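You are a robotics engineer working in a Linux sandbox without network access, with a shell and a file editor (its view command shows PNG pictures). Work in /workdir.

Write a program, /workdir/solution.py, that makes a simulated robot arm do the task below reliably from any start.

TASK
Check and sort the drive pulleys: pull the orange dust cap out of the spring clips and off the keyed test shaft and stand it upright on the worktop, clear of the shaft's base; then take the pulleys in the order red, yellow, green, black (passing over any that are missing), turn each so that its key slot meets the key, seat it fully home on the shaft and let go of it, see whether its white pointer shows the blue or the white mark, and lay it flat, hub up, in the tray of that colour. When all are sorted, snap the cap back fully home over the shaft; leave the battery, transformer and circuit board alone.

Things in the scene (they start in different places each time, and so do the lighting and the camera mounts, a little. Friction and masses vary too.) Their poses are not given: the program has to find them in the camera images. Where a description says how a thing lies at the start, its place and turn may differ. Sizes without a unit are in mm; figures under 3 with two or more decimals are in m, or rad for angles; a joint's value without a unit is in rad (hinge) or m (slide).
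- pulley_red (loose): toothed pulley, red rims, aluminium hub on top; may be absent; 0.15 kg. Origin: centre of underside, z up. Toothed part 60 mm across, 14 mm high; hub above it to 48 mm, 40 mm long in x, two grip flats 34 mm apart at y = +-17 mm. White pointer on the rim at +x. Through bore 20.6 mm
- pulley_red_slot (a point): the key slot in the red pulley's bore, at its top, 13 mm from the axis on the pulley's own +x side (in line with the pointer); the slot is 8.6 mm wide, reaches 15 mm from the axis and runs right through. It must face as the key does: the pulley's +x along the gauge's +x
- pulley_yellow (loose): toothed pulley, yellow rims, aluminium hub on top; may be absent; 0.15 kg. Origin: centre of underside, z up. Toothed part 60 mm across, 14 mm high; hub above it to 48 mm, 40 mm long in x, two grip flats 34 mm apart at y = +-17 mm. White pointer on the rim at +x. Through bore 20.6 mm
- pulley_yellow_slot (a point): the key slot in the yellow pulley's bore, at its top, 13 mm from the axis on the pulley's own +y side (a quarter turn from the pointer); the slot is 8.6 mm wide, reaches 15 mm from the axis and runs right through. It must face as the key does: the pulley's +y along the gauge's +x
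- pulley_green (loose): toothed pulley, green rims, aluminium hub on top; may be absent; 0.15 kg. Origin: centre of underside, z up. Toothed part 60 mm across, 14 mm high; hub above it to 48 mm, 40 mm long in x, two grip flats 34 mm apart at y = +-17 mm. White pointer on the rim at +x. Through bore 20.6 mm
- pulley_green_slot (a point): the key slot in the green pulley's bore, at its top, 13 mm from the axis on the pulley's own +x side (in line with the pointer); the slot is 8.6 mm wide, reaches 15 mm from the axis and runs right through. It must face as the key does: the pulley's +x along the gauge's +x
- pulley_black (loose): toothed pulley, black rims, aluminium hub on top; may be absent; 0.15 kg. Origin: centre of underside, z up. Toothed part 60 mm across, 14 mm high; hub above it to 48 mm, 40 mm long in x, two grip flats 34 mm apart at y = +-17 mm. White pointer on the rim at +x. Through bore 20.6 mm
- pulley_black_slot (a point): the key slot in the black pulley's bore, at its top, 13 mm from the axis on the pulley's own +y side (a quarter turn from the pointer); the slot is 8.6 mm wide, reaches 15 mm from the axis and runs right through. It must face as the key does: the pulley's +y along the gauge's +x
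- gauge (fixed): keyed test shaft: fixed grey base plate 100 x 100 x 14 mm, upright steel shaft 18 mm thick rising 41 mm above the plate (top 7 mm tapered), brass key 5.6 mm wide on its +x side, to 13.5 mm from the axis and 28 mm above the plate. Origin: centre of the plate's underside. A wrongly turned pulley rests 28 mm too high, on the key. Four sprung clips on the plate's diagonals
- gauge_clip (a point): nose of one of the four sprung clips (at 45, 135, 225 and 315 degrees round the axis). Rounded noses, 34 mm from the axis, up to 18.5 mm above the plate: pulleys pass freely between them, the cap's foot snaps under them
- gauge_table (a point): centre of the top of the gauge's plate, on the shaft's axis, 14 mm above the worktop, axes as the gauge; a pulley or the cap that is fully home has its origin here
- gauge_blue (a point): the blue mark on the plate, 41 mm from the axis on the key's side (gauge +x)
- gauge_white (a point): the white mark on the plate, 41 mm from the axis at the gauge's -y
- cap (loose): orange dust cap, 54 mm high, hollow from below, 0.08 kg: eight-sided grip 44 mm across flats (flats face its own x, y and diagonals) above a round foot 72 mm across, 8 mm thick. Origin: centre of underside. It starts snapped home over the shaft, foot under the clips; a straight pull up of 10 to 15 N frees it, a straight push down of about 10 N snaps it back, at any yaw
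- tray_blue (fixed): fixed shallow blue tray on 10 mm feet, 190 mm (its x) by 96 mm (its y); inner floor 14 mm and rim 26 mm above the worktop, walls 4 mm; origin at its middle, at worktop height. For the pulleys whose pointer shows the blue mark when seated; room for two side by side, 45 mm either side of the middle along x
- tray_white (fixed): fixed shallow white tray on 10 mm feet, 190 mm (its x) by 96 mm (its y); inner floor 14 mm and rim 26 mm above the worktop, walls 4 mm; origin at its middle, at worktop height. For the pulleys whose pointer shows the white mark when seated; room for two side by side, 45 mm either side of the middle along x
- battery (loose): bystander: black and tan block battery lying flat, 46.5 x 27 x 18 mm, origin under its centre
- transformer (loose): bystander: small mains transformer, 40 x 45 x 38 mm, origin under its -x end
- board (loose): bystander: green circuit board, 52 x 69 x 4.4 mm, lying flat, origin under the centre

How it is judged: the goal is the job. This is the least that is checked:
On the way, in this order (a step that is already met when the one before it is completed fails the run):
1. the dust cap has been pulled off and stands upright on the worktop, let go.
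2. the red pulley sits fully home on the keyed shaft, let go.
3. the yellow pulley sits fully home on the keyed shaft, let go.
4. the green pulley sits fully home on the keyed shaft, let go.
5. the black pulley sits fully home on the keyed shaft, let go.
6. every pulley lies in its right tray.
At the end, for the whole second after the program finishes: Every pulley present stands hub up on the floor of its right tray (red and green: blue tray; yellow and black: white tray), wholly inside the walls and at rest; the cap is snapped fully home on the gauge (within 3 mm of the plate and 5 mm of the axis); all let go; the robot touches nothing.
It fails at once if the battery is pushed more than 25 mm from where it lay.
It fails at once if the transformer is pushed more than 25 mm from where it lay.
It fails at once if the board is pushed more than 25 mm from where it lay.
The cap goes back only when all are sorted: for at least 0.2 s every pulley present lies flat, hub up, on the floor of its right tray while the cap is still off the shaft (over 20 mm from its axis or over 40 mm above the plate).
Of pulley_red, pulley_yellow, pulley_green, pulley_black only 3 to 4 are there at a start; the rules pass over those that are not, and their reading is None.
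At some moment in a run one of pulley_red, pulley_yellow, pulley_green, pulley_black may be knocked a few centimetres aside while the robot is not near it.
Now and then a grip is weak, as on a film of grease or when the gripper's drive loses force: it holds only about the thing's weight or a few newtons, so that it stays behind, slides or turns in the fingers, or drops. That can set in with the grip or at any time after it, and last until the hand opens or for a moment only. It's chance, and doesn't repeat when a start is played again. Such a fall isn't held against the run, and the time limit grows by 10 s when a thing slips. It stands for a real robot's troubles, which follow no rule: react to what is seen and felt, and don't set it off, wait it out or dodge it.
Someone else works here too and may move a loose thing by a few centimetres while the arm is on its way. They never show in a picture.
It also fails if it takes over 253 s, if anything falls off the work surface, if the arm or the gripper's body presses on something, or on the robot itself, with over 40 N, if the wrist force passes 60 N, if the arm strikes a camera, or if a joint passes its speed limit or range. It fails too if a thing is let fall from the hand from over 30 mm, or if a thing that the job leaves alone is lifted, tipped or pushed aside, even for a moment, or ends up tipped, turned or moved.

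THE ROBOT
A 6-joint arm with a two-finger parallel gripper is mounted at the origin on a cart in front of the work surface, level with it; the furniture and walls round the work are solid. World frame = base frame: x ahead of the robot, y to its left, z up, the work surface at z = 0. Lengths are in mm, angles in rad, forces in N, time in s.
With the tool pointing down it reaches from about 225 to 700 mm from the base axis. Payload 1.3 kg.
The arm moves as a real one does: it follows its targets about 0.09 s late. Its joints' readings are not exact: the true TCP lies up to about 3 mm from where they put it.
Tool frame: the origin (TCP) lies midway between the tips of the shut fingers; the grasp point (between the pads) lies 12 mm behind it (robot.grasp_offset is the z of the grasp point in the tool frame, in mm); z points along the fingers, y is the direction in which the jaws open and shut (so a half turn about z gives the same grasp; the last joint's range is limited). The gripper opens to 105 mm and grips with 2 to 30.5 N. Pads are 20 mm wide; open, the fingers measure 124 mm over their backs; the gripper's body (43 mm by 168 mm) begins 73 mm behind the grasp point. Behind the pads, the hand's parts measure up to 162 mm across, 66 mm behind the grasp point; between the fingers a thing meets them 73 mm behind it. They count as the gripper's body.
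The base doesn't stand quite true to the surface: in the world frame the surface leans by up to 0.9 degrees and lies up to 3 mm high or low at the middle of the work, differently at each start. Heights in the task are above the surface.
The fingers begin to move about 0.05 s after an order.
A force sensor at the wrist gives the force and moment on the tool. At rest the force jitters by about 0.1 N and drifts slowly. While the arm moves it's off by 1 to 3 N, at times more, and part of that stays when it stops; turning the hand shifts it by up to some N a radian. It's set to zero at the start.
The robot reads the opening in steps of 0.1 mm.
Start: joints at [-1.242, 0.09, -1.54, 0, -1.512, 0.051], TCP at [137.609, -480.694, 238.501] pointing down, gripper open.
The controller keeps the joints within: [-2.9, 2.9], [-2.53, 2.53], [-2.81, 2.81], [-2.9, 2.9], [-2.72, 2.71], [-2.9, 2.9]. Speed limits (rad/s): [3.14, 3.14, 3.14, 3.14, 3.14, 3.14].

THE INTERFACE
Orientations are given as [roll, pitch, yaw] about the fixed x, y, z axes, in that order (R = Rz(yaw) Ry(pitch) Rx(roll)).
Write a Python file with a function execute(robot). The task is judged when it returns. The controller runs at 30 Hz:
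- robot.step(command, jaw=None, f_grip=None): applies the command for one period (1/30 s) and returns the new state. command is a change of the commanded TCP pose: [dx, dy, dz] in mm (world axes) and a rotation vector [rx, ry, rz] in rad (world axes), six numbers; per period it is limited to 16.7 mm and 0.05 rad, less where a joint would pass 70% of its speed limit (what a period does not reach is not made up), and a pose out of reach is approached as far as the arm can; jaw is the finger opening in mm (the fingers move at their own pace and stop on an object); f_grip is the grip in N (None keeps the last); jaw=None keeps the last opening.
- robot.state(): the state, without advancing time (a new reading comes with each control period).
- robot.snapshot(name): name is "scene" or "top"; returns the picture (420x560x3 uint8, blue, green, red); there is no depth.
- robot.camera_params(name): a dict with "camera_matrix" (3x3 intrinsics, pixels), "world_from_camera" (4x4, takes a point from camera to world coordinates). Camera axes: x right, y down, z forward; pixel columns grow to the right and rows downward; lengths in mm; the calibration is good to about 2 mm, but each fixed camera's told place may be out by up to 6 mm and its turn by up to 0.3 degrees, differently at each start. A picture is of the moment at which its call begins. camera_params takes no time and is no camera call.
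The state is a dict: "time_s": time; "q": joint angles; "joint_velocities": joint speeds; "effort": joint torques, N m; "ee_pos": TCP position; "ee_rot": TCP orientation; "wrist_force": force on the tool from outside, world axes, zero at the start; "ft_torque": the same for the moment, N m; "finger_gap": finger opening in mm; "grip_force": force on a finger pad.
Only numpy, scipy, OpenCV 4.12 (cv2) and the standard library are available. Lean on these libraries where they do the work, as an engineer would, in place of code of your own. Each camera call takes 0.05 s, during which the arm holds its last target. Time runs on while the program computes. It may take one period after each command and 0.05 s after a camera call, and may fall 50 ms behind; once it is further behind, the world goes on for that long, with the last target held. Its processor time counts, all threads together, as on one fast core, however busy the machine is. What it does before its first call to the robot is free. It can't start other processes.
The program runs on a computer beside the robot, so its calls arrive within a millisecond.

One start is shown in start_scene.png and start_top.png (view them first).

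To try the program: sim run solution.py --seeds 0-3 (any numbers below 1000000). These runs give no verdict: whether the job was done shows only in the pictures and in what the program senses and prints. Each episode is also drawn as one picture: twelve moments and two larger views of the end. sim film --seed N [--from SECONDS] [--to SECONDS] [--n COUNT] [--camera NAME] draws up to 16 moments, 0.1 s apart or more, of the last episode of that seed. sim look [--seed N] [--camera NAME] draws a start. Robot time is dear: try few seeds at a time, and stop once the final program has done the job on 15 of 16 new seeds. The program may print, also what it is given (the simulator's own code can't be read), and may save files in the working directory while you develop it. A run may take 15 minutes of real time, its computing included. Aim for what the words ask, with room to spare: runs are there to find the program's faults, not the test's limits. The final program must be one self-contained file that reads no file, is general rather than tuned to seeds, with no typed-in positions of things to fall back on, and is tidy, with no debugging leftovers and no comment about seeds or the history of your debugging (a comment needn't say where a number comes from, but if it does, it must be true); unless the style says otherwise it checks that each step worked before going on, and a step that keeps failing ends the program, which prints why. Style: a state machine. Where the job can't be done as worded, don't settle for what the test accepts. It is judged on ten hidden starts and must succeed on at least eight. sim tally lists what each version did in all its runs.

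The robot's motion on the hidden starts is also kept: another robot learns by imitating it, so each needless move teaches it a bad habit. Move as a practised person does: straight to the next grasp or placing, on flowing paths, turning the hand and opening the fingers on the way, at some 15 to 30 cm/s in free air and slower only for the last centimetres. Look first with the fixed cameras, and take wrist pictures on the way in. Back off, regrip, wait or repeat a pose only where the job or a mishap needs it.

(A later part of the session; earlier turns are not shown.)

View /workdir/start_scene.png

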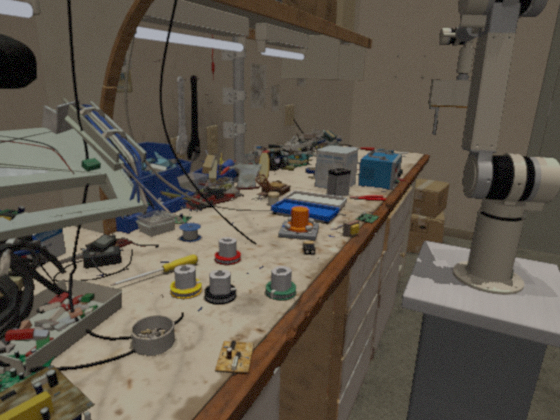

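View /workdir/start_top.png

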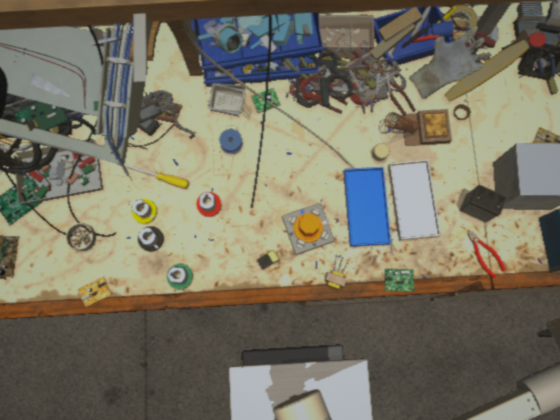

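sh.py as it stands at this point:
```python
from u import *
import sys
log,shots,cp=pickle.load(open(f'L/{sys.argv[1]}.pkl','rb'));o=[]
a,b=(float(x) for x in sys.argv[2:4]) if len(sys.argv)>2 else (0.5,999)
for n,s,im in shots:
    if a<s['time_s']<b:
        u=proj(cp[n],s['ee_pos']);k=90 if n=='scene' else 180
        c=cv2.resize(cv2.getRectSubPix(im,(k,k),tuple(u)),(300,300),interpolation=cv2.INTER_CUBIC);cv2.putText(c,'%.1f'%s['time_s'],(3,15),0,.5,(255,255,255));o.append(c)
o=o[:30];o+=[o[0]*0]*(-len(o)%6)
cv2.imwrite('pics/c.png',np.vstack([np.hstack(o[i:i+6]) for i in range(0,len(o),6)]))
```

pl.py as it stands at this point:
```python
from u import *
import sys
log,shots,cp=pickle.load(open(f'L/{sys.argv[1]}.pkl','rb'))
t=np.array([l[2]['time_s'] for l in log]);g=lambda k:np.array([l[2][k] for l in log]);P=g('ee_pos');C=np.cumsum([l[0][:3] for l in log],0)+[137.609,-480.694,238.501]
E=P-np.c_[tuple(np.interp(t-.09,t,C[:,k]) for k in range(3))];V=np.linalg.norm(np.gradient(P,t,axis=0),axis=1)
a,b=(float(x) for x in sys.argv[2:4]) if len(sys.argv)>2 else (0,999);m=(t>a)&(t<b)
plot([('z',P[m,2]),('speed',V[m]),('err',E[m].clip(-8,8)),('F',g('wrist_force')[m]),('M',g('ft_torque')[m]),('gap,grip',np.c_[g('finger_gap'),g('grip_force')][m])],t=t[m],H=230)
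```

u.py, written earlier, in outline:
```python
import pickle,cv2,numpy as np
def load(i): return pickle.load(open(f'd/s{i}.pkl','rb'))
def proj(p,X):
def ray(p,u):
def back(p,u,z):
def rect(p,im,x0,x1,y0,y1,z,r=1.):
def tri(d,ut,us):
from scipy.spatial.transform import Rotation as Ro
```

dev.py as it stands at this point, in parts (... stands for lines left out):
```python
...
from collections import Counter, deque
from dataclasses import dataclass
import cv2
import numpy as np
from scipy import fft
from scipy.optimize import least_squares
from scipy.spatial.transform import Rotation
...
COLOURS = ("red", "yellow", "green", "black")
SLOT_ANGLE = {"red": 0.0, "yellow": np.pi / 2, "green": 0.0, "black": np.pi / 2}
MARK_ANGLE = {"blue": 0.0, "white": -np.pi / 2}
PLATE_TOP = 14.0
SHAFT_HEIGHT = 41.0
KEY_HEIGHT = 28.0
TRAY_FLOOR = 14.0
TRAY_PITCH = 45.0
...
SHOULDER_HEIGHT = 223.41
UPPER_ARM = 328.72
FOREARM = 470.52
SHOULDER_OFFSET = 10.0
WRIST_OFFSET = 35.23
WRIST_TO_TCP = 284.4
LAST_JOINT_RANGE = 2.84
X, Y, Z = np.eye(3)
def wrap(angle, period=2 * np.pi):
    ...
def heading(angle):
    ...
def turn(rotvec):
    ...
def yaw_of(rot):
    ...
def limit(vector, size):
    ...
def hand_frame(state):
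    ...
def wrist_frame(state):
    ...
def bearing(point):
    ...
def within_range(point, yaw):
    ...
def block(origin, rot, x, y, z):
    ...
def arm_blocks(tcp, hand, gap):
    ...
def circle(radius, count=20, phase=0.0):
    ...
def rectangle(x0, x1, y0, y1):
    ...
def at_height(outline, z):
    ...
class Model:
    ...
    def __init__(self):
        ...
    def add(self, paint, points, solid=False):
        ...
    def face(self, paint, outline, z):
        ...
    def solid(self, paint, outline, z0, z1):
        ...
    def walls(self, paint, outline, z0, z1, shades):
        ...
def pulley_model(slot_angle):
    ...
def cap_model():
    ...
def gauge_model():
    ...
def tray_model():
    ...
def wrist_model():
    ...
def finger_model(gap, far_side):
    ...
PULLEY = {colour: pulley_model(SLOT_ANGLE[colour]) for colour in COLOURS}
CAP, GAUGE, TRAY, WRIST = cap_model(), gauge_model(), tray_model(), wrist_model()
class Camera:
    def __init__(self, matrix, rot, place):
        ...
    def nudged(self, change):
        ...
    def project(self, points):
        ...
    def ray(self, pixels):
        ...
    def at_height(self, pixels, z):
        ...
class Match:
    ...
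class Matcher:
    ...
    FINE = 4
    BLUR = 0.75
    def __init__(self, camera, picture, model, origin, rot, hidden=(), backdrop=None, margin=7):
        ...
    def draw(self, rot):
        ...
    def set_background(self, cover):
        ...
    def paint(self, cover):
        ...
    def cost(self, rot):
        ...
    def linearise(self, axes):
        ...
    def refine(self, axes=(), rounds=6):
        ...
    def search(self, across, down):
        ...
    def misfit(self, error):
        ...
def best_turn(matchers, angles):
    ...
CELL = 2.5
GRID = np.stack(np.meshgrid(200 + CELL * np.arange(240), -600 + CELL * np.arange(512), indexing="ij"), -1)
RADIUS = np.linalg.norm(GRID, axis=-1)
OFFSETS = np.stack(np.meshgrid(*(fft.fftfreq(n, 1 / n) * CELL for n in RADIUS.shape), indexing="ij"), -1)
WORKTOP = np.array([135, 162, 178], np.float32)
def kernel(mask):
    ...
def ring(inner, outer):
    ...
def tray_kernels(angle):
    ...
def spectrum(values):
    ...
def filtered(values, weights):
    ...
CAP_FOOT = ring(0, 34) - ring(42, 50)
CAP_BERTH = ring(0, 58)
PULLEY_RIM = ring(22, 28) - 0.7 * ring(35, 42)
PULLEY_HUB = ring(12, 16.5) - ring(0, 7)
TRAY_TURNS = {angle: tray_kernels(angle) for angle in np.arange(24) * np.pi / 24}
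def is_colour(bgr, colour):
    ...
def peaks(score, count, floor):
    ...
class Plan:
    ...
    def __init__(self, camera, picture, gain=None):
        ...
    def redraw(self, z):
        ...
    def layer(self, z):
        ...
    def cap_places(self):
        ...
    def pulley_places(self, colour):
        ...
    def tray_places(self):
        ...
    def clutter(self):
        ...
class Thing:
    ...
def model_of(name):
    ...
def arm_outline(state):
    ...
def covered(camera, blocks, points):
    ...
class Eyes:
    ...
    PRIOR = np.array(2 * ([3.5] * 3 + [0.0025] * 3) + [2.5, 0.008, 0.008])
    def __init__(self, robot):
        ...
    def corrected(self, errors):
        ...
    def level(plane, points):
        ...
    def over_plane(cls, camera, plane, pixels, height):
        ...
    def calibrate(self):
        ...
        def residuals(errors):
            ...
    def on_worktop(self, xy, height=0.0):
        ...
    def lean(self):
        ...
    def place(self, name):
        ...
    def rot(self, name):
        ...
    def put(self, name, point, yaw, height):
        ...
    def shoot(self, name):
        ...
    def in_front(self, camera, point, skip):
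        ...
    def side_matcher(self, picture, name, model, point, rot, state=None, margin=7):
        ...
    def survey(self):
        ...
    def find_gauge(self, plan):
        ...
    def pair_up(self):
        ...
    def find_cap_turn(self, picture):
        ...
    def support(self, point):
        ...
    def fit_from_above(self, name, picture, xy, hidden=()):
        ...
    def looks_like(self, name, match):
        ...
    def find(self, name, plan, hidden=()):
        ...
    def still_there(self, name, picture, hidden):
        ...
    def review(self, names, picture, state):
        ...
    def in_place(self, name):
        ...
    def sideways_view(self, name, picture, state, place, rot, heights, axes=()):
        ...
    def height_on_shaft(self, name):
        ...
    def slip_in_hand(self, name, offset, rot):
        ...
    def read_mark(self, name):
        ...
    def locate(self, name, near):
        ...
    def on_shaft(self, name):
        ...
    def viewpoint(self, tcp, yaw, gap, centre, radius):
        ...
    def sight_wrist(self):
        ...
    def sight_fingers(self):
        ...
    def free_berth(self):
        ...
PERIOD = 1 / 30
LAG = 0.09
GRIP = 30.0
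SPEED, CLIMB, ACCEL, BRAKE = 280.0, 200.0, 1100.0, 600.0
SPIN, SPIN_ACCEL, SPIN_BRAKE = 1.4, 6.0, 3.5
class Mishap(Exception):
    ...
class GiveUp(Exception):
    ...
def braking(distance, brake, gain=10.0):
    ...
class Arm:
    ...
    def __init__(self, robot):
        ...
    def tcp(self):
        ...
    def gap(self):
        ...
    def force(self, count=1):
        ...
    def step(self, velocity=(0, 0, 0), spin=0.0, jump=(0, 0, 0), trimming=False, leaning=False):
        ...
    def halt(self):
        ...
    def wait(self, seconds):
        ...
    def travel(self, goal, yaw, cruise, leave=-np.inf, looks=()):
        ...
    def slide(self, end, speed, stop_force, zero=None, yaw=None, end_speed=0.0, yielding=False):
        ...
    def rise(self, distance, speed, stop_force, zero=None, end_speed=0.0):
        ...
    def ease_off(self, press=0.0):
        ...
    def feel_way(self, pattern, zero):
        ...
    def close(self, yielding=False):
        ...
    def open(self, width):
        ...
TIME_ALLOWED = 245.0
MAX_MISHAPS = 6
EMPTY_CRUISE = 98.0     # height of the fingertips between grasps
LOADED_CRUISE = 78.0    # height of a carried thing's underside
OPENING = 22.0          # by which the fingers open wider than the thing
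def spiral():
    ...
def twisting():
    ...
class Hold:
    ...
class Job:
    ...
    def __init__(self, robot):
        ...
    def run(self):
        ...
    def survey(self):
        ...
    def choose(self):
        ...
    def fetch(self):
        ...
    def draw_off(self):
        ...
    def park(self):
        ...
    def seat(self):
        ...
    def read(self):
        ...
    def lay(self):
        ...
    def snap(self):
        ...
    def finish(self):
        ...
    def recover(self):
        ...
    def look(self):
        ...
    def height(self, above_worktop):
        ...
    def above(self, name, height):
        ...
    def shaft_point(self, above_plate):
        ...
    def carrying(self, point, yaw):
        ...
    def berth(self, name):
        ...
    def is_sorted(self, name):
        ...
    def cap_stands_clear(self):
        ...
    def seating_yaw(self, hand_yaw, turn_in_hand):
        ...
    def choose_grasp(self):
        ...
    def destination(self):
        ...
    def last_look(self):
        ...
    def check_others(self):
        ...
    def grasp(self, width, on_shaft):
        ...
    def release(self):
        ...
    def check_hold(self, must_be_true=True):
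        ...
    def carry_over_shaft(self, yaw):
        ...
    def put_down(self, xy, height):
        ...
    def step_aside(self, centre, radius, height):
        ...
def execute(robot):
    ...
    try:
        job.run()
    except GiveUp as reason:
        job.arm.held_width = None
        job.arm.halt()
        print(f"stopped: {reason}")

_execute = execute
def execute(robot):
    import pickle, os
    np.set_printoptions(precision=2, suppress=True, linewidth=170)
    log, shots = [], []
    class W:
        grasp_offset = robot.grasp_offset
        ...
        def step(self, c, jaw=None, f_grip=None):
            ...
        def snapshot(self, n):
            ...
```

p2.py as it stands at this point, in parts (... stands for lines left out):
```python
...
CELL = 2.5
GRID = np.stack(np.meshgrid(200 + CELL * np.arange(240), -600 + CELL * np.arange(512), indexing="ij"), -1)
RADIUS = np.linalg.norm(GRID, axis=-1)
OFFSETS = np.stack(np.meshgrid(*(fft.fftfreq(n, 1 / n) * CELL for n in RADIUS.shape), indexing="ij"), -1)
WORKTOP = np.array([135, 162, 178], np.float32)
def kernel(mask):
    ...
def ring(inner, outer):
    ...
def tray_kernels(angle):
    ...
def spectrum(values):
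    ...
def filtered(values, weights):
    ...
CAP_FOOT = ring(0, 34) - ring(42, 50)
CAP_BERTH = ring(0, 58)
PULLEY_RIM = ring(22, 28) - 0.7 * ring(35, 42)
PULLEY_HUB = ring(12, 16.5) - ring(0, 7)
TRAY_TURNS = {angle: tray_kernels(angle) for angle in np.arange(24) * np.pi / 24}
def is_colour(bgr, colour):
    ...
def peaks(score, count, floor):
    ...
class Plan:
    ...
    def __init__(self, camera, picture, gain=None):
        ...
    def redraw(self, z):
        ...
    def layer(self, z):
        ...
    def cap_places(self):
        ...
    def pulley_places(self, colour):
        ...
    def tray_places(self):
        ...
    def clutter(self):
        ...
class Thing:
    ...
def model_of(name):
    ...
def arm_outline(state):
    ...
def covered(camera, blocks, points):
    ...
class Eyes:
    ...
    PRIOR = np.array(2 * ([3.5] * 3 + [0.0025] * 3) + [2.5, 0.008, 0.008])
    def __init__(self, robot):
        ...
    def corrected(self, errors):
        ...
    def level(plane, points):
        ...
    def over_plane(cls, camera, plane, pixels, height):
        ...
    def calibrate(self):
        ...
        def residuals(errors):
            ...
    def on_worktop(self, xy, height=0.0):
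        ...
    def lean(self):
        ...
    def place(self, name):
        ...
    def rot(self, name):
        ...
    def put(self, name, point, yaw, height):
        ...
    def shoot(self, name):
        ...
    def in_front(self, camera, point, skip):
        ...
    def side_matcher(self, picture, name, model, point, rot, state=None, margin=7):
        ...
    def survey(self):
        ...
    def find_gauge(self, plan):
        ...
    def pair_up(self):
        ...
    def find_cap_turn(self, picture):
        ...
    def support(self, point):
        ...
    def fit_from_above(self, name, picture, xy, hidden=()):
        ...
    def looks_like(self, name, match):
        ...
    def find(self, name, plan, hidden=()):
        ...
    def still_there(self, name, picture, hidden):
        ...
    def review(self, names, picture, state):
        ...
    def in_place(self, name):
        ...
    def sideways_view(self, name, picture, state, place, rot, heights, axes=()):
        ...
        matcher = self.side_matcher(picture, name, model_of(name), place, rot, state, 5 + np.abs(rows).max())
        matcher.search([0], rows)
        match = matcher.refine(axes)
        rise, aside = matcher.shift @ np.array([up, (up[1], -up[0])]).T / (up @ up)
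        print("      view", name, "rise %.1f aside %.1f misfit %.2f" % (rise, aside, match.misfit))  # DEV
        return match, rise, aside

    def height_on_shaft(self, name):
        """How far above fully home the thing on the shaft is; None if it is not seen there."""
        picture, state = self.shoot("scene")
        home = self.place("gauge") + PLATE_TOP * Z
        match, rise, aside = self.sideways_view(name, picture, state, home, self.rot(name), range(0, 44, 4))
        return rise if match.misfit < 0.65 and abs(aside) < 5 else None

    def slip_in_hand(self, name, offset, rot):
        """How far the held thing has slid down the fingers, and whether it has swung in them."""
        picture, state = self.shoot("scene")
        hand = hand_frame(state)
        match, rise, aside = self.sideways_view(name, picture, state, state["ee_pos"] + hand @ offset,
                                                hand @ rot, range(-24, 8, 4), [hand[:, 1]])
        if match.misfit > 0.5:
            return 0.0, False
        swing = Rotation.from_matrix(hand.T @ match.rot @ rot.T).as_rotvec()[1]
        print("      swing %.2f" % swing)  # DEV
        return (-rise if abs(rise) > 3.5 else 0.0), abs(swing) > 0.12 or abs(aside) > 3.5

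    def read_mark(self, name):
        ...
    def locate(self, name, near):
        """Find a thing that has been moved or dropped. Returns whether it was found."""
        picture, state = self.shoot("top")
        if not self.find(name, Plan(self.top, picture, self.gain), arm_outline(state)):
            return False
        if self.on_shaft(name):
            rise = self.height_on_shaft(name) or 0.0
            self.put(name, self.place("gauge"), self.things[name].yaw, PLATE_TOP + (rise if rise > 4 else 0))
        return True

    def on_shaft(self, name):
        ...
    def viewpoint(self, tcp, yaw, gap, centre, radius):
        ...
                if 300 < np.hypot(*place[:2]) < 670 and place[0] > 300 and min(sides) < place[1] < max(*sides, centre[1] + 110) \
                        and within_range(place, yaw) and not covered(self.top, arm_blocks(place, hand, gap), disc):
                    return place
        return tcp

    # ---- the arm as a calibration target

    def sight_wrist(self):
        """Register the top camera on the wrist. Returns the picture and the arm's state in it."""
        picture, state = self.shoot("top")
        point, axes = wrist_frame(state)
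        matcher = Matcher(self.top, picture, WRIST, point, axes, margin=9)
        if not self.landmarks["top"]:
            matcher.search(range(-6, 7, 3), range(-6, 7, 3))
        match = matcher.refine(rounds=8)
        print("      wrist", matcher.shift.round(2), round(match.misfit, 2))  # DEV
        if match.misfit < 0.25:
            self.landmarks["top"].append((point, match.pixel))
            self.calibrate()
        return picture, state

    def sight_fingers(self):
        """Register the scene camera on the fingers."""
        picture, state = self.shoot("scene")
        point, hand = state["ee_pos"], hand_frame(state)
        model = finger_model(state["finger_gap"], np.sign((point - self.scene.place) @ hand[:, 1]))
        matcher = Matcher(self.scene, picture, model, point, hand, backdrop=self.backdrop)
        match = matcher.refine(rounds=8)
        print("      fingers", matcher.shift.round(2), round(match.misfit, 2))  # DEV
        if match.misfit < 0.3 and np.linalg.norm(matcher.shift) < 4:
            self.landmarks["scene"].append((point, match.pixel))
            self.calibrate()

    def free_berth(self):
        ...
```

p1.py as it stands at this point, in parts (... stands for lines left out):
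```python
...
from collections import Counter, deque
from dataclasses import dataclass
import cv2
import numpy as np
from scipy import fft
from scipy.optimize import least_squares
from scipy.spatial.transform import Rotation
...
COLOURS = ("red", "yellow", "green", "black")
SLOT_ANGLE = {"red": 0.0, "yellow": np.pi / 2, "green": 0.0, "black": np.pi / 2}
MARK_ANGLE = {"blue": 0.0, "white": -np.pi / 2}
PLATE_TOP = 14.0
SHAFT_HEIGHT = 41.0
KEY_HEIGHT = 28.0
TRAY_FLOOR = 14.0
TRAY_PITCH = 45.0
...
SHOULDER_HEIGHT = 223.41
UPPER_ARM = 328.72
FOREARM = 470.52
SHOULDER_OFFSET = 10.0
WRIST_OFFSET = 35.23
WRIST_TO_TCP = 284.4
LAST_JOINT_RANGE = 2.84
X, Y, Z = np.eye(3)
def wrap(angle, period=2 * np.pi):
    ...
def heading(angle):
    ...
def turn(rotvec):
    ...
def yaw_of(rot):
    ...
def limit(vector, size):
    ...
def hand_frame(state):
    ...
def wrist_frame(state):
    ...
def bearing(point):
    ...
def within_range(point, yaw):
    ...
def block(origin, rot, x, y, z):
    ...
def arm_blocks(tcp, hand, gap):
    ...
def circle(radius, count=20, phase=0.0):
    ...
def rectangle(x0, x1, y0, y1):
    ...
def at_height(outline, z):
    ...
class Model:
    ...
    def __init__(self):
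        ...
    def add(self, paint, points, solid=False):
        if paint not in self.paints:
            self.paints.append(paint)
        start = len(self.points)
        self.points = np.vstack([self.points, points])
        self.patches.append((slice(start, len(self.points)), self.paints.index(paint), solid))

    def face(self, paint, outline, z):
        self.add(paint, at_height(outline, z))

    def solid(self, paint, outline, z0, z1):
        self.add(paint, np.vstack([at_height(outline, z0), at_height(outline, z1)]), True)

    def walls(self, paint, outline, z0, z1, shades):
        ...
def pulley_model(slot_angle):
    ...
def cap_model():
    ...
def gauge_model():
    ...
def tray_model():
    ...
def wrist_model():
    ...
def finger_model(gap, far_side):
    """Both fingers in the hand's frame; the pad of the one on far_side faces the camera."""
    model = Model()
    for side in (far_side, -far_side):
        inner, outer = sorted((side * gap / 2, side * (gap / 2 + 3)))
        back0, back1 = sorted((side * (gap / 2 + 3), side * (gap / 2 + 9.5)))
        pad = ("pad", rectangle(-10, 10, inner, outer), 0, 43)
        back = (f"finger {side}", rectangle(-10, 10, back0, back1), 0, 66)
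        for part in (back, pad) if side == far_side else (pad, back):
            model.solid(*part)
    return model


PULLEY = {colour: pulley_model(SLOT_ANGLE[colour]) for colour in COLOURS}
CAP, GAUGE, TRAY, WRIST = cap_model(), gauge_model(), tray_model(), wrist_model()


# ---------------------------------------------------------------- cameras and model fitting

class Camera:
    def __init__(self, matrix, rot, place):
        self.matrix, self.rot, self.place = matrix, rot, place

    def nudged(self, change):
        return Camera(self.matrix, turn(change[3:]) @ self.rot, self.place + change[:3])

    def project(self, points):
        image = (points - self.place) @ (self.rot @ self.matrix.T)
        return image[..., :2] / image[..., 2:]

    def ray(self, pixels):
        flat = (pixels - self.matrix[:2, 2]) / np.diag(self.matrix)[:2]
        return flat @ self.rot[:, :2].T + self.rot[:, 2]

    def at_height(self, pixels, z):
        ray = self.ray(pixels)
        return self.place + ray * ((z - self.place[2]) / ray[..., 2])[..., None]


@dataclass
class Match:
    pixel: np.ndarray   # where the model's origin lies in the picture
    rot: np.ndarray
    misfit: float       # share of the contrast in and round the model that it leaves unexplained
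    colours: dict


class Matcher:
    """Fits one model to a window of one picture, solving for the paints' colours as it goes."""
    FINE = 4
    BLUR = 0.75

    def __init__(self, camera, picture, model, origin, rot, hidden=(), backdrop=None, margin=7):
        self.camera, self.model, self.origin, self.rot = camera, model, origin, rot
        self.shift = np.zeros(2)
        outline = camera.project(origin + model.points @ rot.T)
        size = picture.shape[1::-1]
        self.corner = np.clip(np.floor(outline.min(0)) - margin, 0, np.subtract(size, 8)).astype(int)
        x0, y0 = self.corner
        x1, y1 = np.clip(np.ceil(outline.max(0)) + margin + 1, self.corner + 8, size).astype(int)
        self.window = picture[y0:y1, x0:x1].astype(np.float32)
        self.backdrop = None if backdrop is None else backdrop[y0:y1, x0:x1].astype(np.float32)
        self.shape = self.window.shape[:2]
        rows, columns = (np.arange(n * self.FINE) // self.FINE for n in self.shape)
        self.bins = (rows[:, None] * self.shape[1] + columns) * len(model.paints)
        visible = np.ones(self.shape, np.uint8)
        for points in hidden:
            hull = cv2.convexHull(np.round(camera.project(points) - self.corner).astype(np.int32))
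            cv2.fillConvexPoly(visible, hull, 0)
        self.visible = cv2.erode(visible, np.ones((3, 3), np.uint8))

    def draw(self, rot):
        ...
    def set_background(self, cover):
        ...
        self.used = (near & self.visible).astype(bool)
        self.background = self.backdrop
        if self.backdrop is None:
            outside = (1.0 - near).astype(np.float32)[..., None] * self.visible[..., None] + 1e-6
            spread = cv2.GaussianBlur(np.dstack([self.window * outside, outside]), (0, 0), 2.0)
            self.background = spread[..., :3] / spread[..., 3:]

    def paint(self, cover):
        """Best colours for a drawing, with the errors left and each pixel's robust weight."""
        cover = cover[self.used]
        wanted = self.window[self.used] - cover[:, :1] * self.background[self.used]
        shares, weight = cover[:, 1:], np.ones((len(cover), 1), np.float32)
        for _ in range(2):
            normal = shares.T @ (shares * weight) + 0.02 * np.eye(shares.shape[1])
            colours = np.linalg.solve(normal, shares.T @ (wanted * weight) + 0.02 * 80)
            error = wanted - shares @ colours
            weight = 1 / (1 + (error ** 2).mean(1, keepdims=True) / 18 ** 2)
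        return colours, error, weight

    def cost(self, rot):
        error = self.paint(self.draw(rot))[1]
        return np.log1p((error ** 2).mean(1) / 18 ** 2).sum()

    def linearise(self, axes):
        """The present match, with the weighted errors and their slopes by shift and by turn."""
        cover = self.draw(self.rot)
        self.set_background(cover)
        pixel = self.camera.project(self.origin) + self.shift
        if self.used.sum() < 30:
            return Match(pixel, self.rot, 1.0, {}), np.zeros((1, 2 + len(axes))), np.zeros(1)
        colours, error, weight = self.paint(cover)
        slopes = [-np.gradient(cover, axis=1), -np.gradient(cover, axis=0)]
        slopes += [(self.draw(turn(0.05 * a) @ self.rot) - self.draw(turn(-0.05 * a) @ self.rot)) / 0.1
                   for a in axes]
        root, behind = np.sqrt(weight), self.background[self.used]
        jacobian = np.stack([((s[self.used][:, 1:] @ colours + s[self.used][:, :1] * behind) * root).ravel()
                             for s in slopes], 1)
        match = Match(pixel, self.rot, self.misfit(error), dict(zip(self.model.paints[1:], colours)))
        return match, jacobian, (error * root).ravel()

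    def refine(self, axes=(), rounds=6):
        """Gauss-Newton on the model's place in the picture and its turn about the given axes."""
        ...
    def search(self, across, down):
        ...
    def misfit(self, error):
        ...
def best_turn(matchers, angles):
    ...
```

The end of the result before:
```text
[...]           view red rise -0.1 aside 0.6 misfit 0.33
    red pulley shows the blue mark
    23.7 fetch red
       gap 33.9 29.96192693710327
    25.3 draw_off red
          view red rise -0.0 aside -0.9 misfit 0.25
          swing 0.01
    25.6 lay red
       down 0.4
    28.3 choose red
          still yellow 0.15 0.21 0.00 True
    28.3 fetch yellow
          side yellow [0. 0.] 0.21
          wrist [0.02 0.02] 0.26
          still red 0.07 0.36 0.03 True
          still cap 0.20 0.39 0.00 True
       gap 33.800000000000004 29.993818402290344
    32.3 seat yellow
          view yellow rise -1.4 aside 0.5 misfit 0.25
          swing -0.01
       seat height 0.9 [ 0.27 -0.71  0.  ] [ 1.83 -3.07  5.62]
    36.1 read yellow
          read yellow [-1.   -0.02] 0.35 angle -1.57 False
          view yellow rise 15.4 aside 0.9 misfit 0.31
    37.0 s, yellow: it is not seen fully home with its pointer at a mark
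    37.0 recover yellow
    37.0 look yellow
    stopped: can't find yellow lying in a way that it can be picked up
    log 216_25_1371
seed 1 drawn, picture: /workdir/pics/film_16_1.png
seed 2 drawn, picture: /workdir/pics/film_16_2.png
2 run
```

```bash
cd /workdir; python3 sh.py 250_48_1346 44 53; cp pics/c.png pics/b.png; python3 sh.py 216_25_1371 6 40; python3 pl.py 216_25_1371 12 38
```

View /workdir/pics/b.png

View /workdir/pics/c.png

View /workdir/pics/a.png

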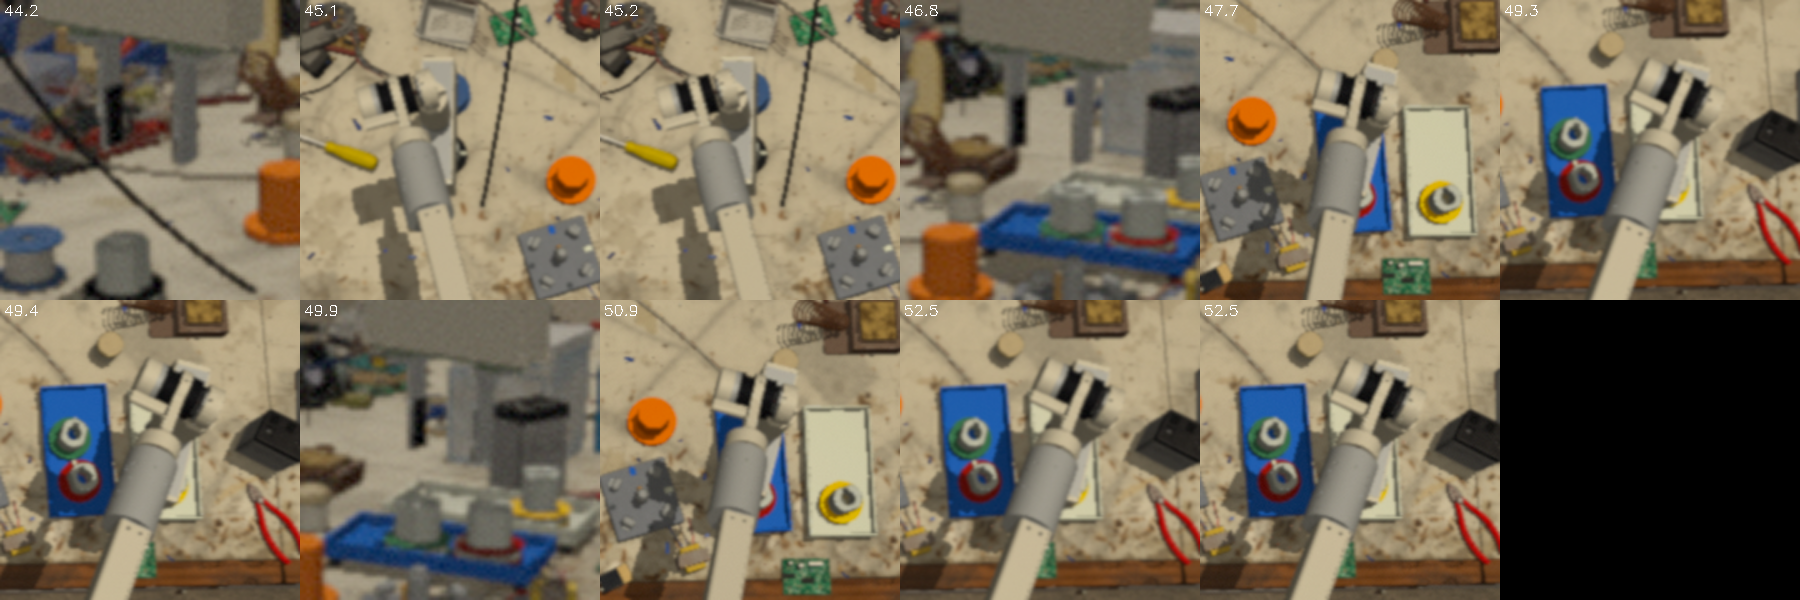

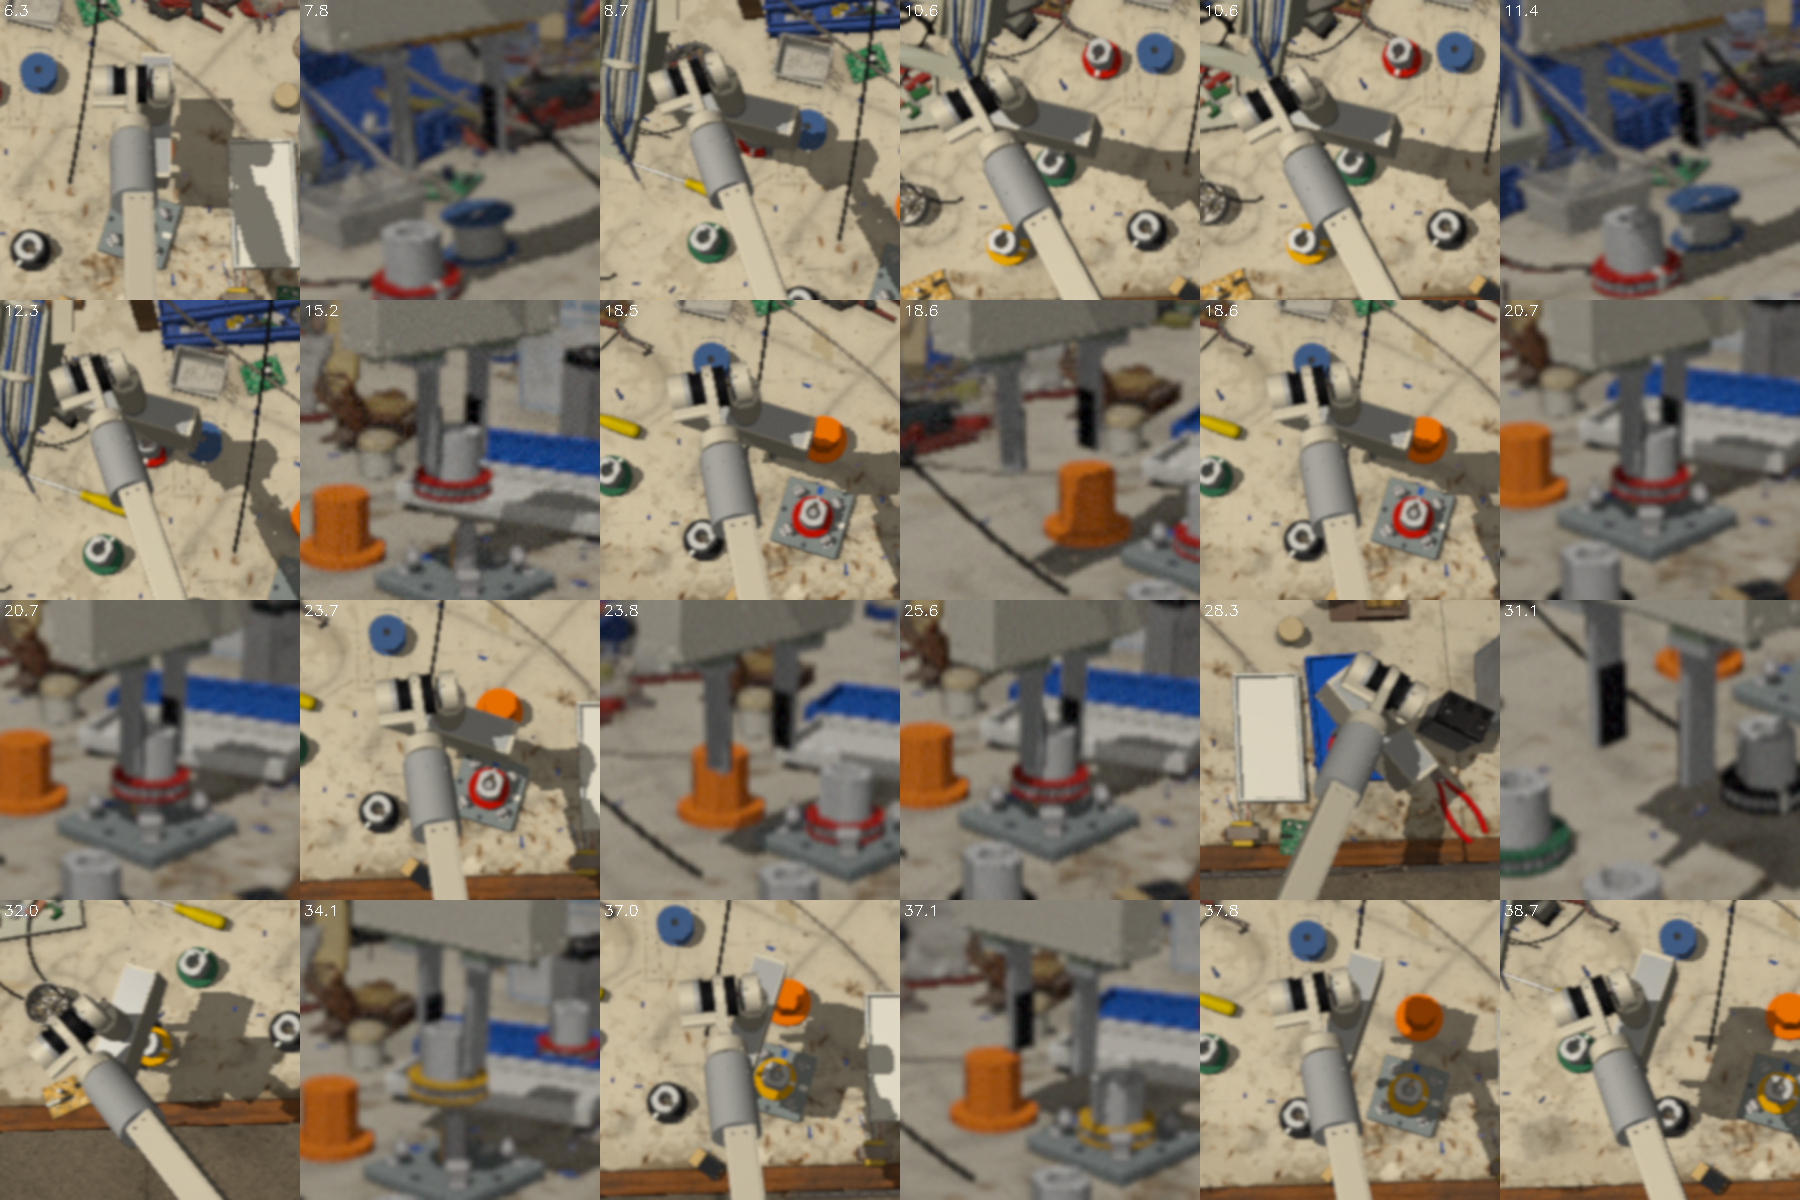

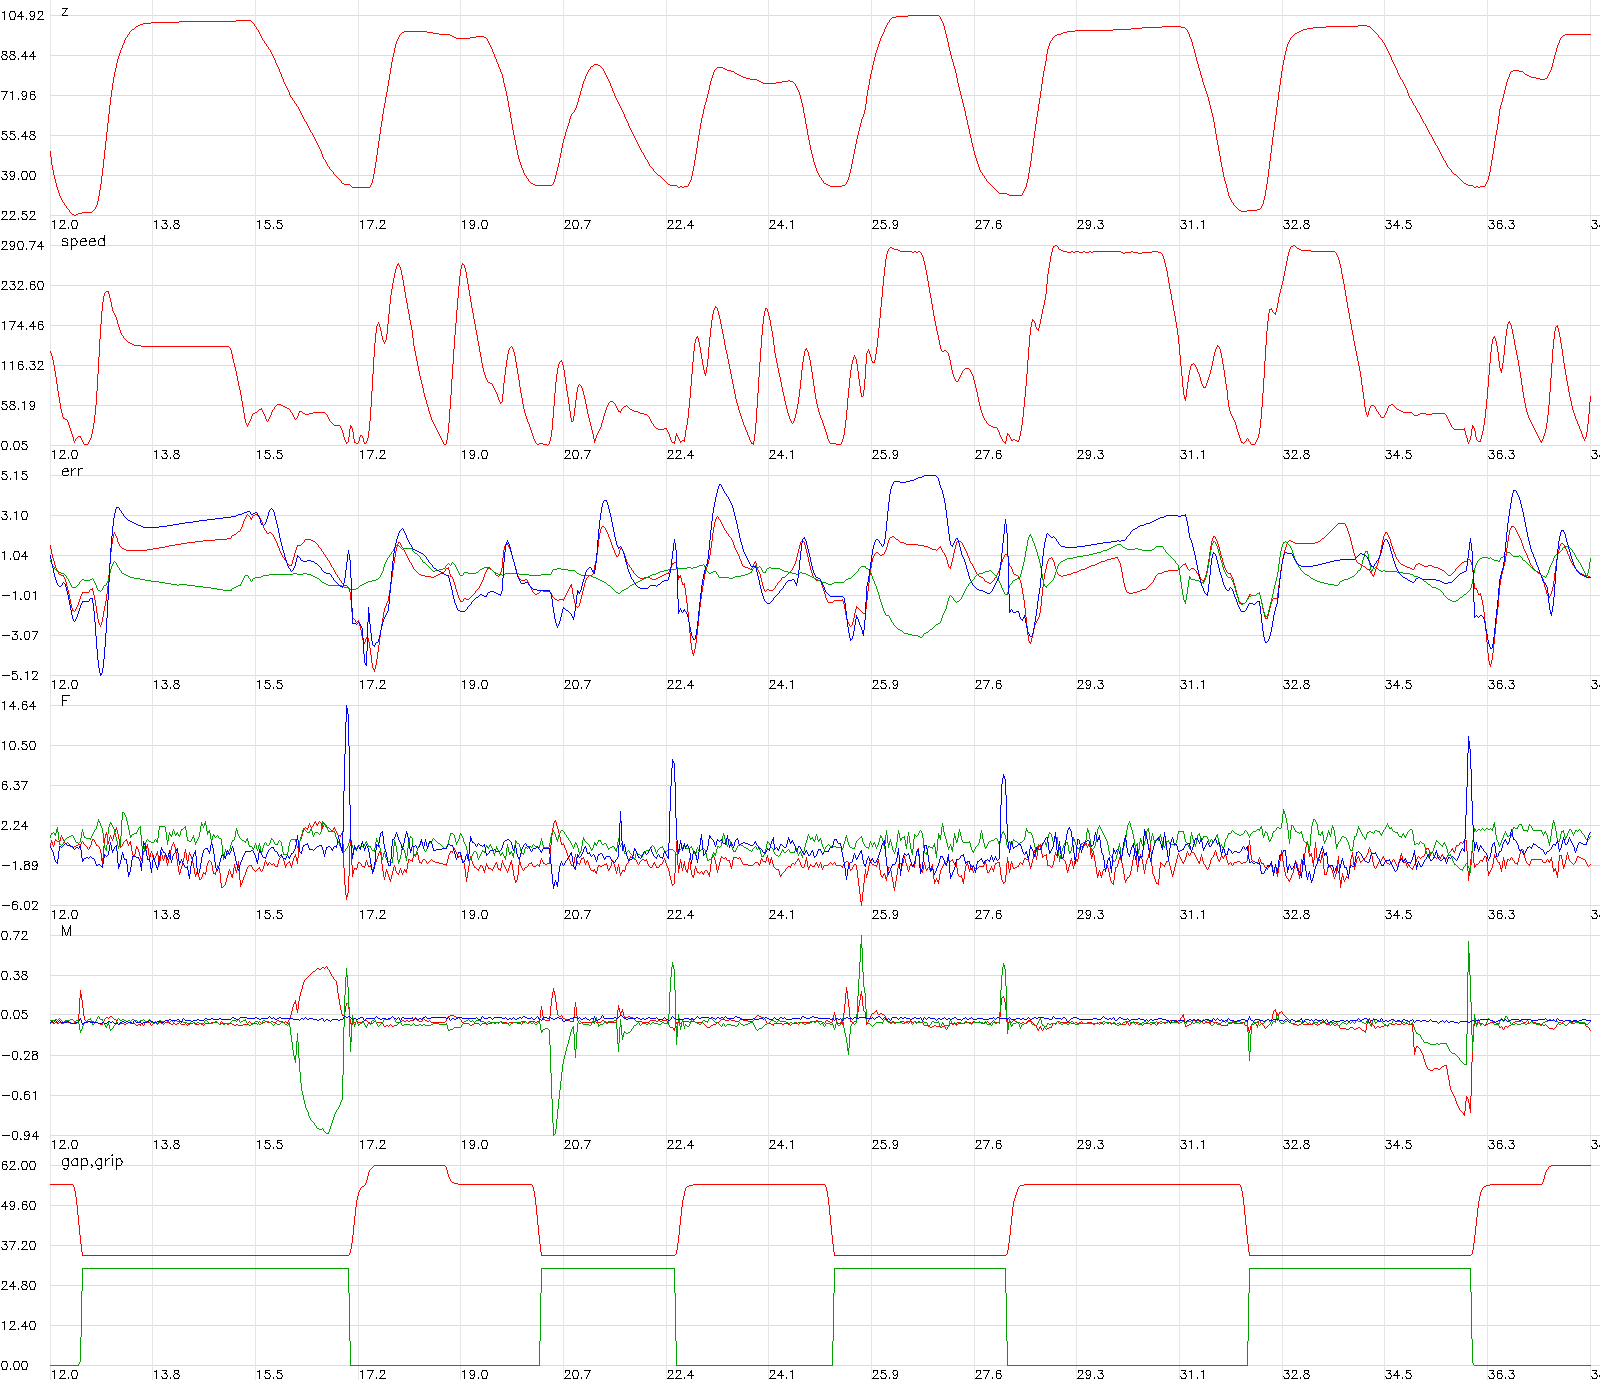

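```bash
cd /workdir; cat > rec.py <<'E'
# replays a log through the code that made it and stores every perception call
import sys,pickle,copy,io,contextlib,os,numpy as np
exec(open(sys.argv[1]).read().split('_execute = execute')[0])
os.makedirs('C',exist_ok=True)
for key in sys.argv[2:]:
    log,shots,cp=pickle.load(open(f'L/{key}.pkl','rb'));calls=[]
    class R:
        i=j=0;cur=shots[0][1]
        def camera_params(s,n): return cp[n]
        def state(s): return s.cur
        def step(s,c,jaw=None,f_grip=None): s.cur=log[s.i][2];s.i+=1;return s.cur
        def snapshot(s,n):
            assert shots[s.j][0]==n;s.j+=1;return shots[s.j-1][2]
    r=R();job=Job(r);e=job.eyes
    def hook(m):
        f=getattr(e,m)
        def g(*a):
            calls.append((m,copy.deepcopy(a),{k:dict(vars(v)) for k,v in e.things.items()},e.errors.copy(),r.j));return f(*a)
        setattr(e,m,g)
    for m in('in_place','review','height_on_shaft','slip_in_hand','read_mark','locate','sight_wrist','sight_fingers'): hook(m)
    try:
        with contextlib.redirect_stdout(io.StringIO()): job.run()
    except Exception as x: print(key,repr(x))
    print(key,r.i,len(log),r.j,len(shots));pickle.dump(calls,open(f'C/{key}.pkl','wb'))
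E
OPENBLAS_NUM_THREADS=1 python3 rec.py dev.py 250_48_1346 216_25_1371
python3 - <<'E'
s=open('p1.py').read()
s=s.replace("hidden=(), backdrop=None, margin=7):","hidden=(), palette=None, backdrop=None, margin=7):")
s=s.replace("        self.shift = np.zeros(2)\n","        self.shift, self.palette, self.light = np.zeros(2), palette, None\n")
a=s.index("    def paint(self");b=s.index("    def cost(self")
s=s[:a]+'''    def paint(self, cover):
        """Best colours for a drawing, with the errors left and each pixel's robust weight.

        A smooth field of light takes up shadows. A palette, if there is one, holds the colours
        near those seen before.
        """
        cover = cover[self.used]
        wanted = self.window[self.used] - cover[:, :1] * self.background[self.used]
        shares, weight = cover[:, 1:], np.ones((len(cover), 1), np.float32)
        prior, firmness = np.full((shares.shape[1], 3), 80.0), np.full(shares.shape[1], 0.02)
        if self.palette is not None:
            prior, firmness = self.palette, firmness + 0.2 + self.model.firmness * shares.sum(0)

        def solve(lit):
            return np.linalg.solve(lit.T @ (lit * weight) + np.diag(firmness),
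                                   lit.T @ (wanted * weight) + firmness[:, None] * prior)

        colours = solve(shares) if self.palette is None else prior
        sums = np.zeros((*self.shape, 2), np.float32)
        for _ in range(2):
            drawn = shares @ colours
            sums[self.used] = np.c_[(wanted * drawn).sum(1), (drawn * drawn).sum(1)] * weight
            local = cv2.GaussianBlur(sums, (0, 0), self.SHADOW_BLUR)[self.used] + 100
            self.light = (local[:, :1] / local[:, 1:]).clip(0.35, 1.3)
            colours = solve(shares * self.light)
            error = wanted - self.light * (shares @ colours)
            weight = 1 / (1 + (error ** 2).mean(1, keepdims=True) / 18 ** 2)
        return colours, error, weight

'''+s[b:]
s=s.replace("    BLUR = 0.75\n","    BLUR = 0.75\n    SHADOW_BLUR = 2.2\n")
s=s.replace('''((s[self.used][:, 1:] @ colours + s[self.used][:, :1] * behind) * root).ravel()
                             for s in slopes], 1)''','''((self.light * (s[:, 1:] @ colours) + s[:, :1] * behind) * root).ravel()
                             for s in (slope[self.used] for slope in slopes)], 1)''')
s=s.replace('''    def face(self''','''    @property
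    def firmness(self):
        """How little each paint's look depends on the thing's turn: the walls' shading does."""
        return np.array([0.15 if paint[-1].isdigit() or paint == "bore" else 2.0 for paint in self.paints[1:]])

    def palette(self, colours):
        """The colours of a match as they may be expected at any turn."""
        walls = np.median([colours[paint] for paint in colours if paint[-1].isdigit()], 0)
        return np.array([walls if paint[-1].isdigit() else colours[paint] for paint in self.paints[1:]])

    def face(self''')
open('p1.py','w').write(s)
E
cat > t4.py <<'E'
from u import *
import time,sys
exec(open('p1.py').read()+open('p2.py').read())
class Fake:
    def __init__(s,d): s.d=d
    def camera_params(s,n): return s.d[n][0]
    def snapshot(s,n): return s.d[n][1][0]
def show(m):
    c=m.draw(m.rot);m.set_background(c);col=m.paint(c)[0];L=np.ones((*m.shape,1));L[m.used]=m.light;pr=(L*(c[...,1:]@col)+c[...,:1]*m.background)*(.3+.7*m.visible[...,None])
    return np.vstack([cv2.resize(np.clip(a,0,255).astype(np.uint8),(150,150),interpolation=cv2.INTER_CUBIC) for a in(m.window,pr)])
if __name__=='__main__':
  ims=[]
  for i in range(12):
    e=Eyes(Fake(load(i)));m=e.survey();out=[]
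    for n in ['gauge']+[c for c in COLOURS if c in e.things]:
        M=e.side_matcher(e.backdrop,n,GAUGE if n=='gauge' else PULLEY[n],e.place(n),e.rot(n));g=M.refine();out.append('%s %s %.2f'%(n[:3],M.shift.round(1),g.misfit))
        if i in(2,4,6,8,10): ims.append(show(M))
    print(i,m,len(e.pairs),*out)
  ims+=[ims[0]*0]*(-len(ims)%12);cv2.imwrite('pics/a.png',np.vstack([np.hstack(ims[i:i+12]) for i in range(0,len(ims),12)]))
E
OPENBLAS_NUM_THREADS=1 python3 t4.py
```

View /workdir/pics/a.png

```text
250_48_1346 GiveUp('too many tries with green; last, the fingers did not close squarely on it')
250_48_1346 1917 1917 57 57
216_25_1371 GiveUp("can't find yellow lying in a way that it can be picked up")
216_25_1371 1109 1109 30 30
0 [] 5 gau [0.  0.2] 0.15 red [0.  0.1] 0.06 yel [-0.   0.2] 0.06 gre [0.  0.3] 0.03 bla [-0.2  0.1] 0.09
1 [] 5 gau [-0.2 -1.5] 0.29 red [-0.2  0.2] 0.18 yel [-0.1  0.1] 0.28 gre [ 0.6 -0.1] 0.12 bla [0.2 0.4] 0.21
2 [] 5 gau [-0.  -0.1] 0.19 red [-0.5  0.2] 0.26 yel [ 0.2 -0.2] 0.24 gre [-0.1 -0.2] 0.21 bla [-0.2  0.1] 0.10
3 [] 5 gau [-0.1  0.2] 0.12 red [-0.2 -0.1] 0.15 yel [0.1 0. ] 0.10 gre [-0.1 -0. ] 0.09 bla [-0.2  0.1] 0.07
4 [] 3 gau [-0.3 -0. ] 0.18 red [ 0.1 -0. ] 0.46 yel [-0.2 -0. ] 0.29 gre [0.5 0.1] 0.15
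5 [] 5 gau [-0. -0.] 0.13 red [-0.  0.] 0.04 yel [ 0.2 -0.1] 0.06 gre [-0.2  0. ] 0.08 bla [-0.2  0. ] 0.08
6 [] 3 gau [0.2 1.8] 0.35 red [0. 0.] 0.21 gre [-0.4  2.4] 0.35 bla [0.1 0.5] 0.26
7 [] 5 gau [0.3 0.8] 0.16 red [ 0.3 -0.3] 0.29 yel [ 0.1 -0.1] 0.19 gre [ 0.  -0.1] 0.18 bla [ 1.2 -1.3] 0.15
8 [] 2 gau [-0.2 -0.1] 0.20 red [-0.6  0.1] 0.30 yel [0.  0.1] 0.30 gre [0.2 0.1] 0.16 bla [-0.1  0.3] 0.35
9 [] 5 gau [0.1 0.2] 0.10 red [-0.1  0. ] 0.07 yel [-0.  0.] 0.09 gre [ 0.1 -0. ] 0.11 bla [0.  0.1] 0.03
10 [] 5 gau [-0.3 -0.1] 0.22 red [ 0.2 -0.1] 0.23 yel [0.2 0.4] 0.21 gre [0.  0.2] 0.15 bla [ 0.3 -0.1] 0.19
11 [] 4 gau [-0.   0.1] 0.13 yel [-0.  -0.1] 0.13 gre [-0.  0.] 0.05 bla [-0.  0.] 0.06
```

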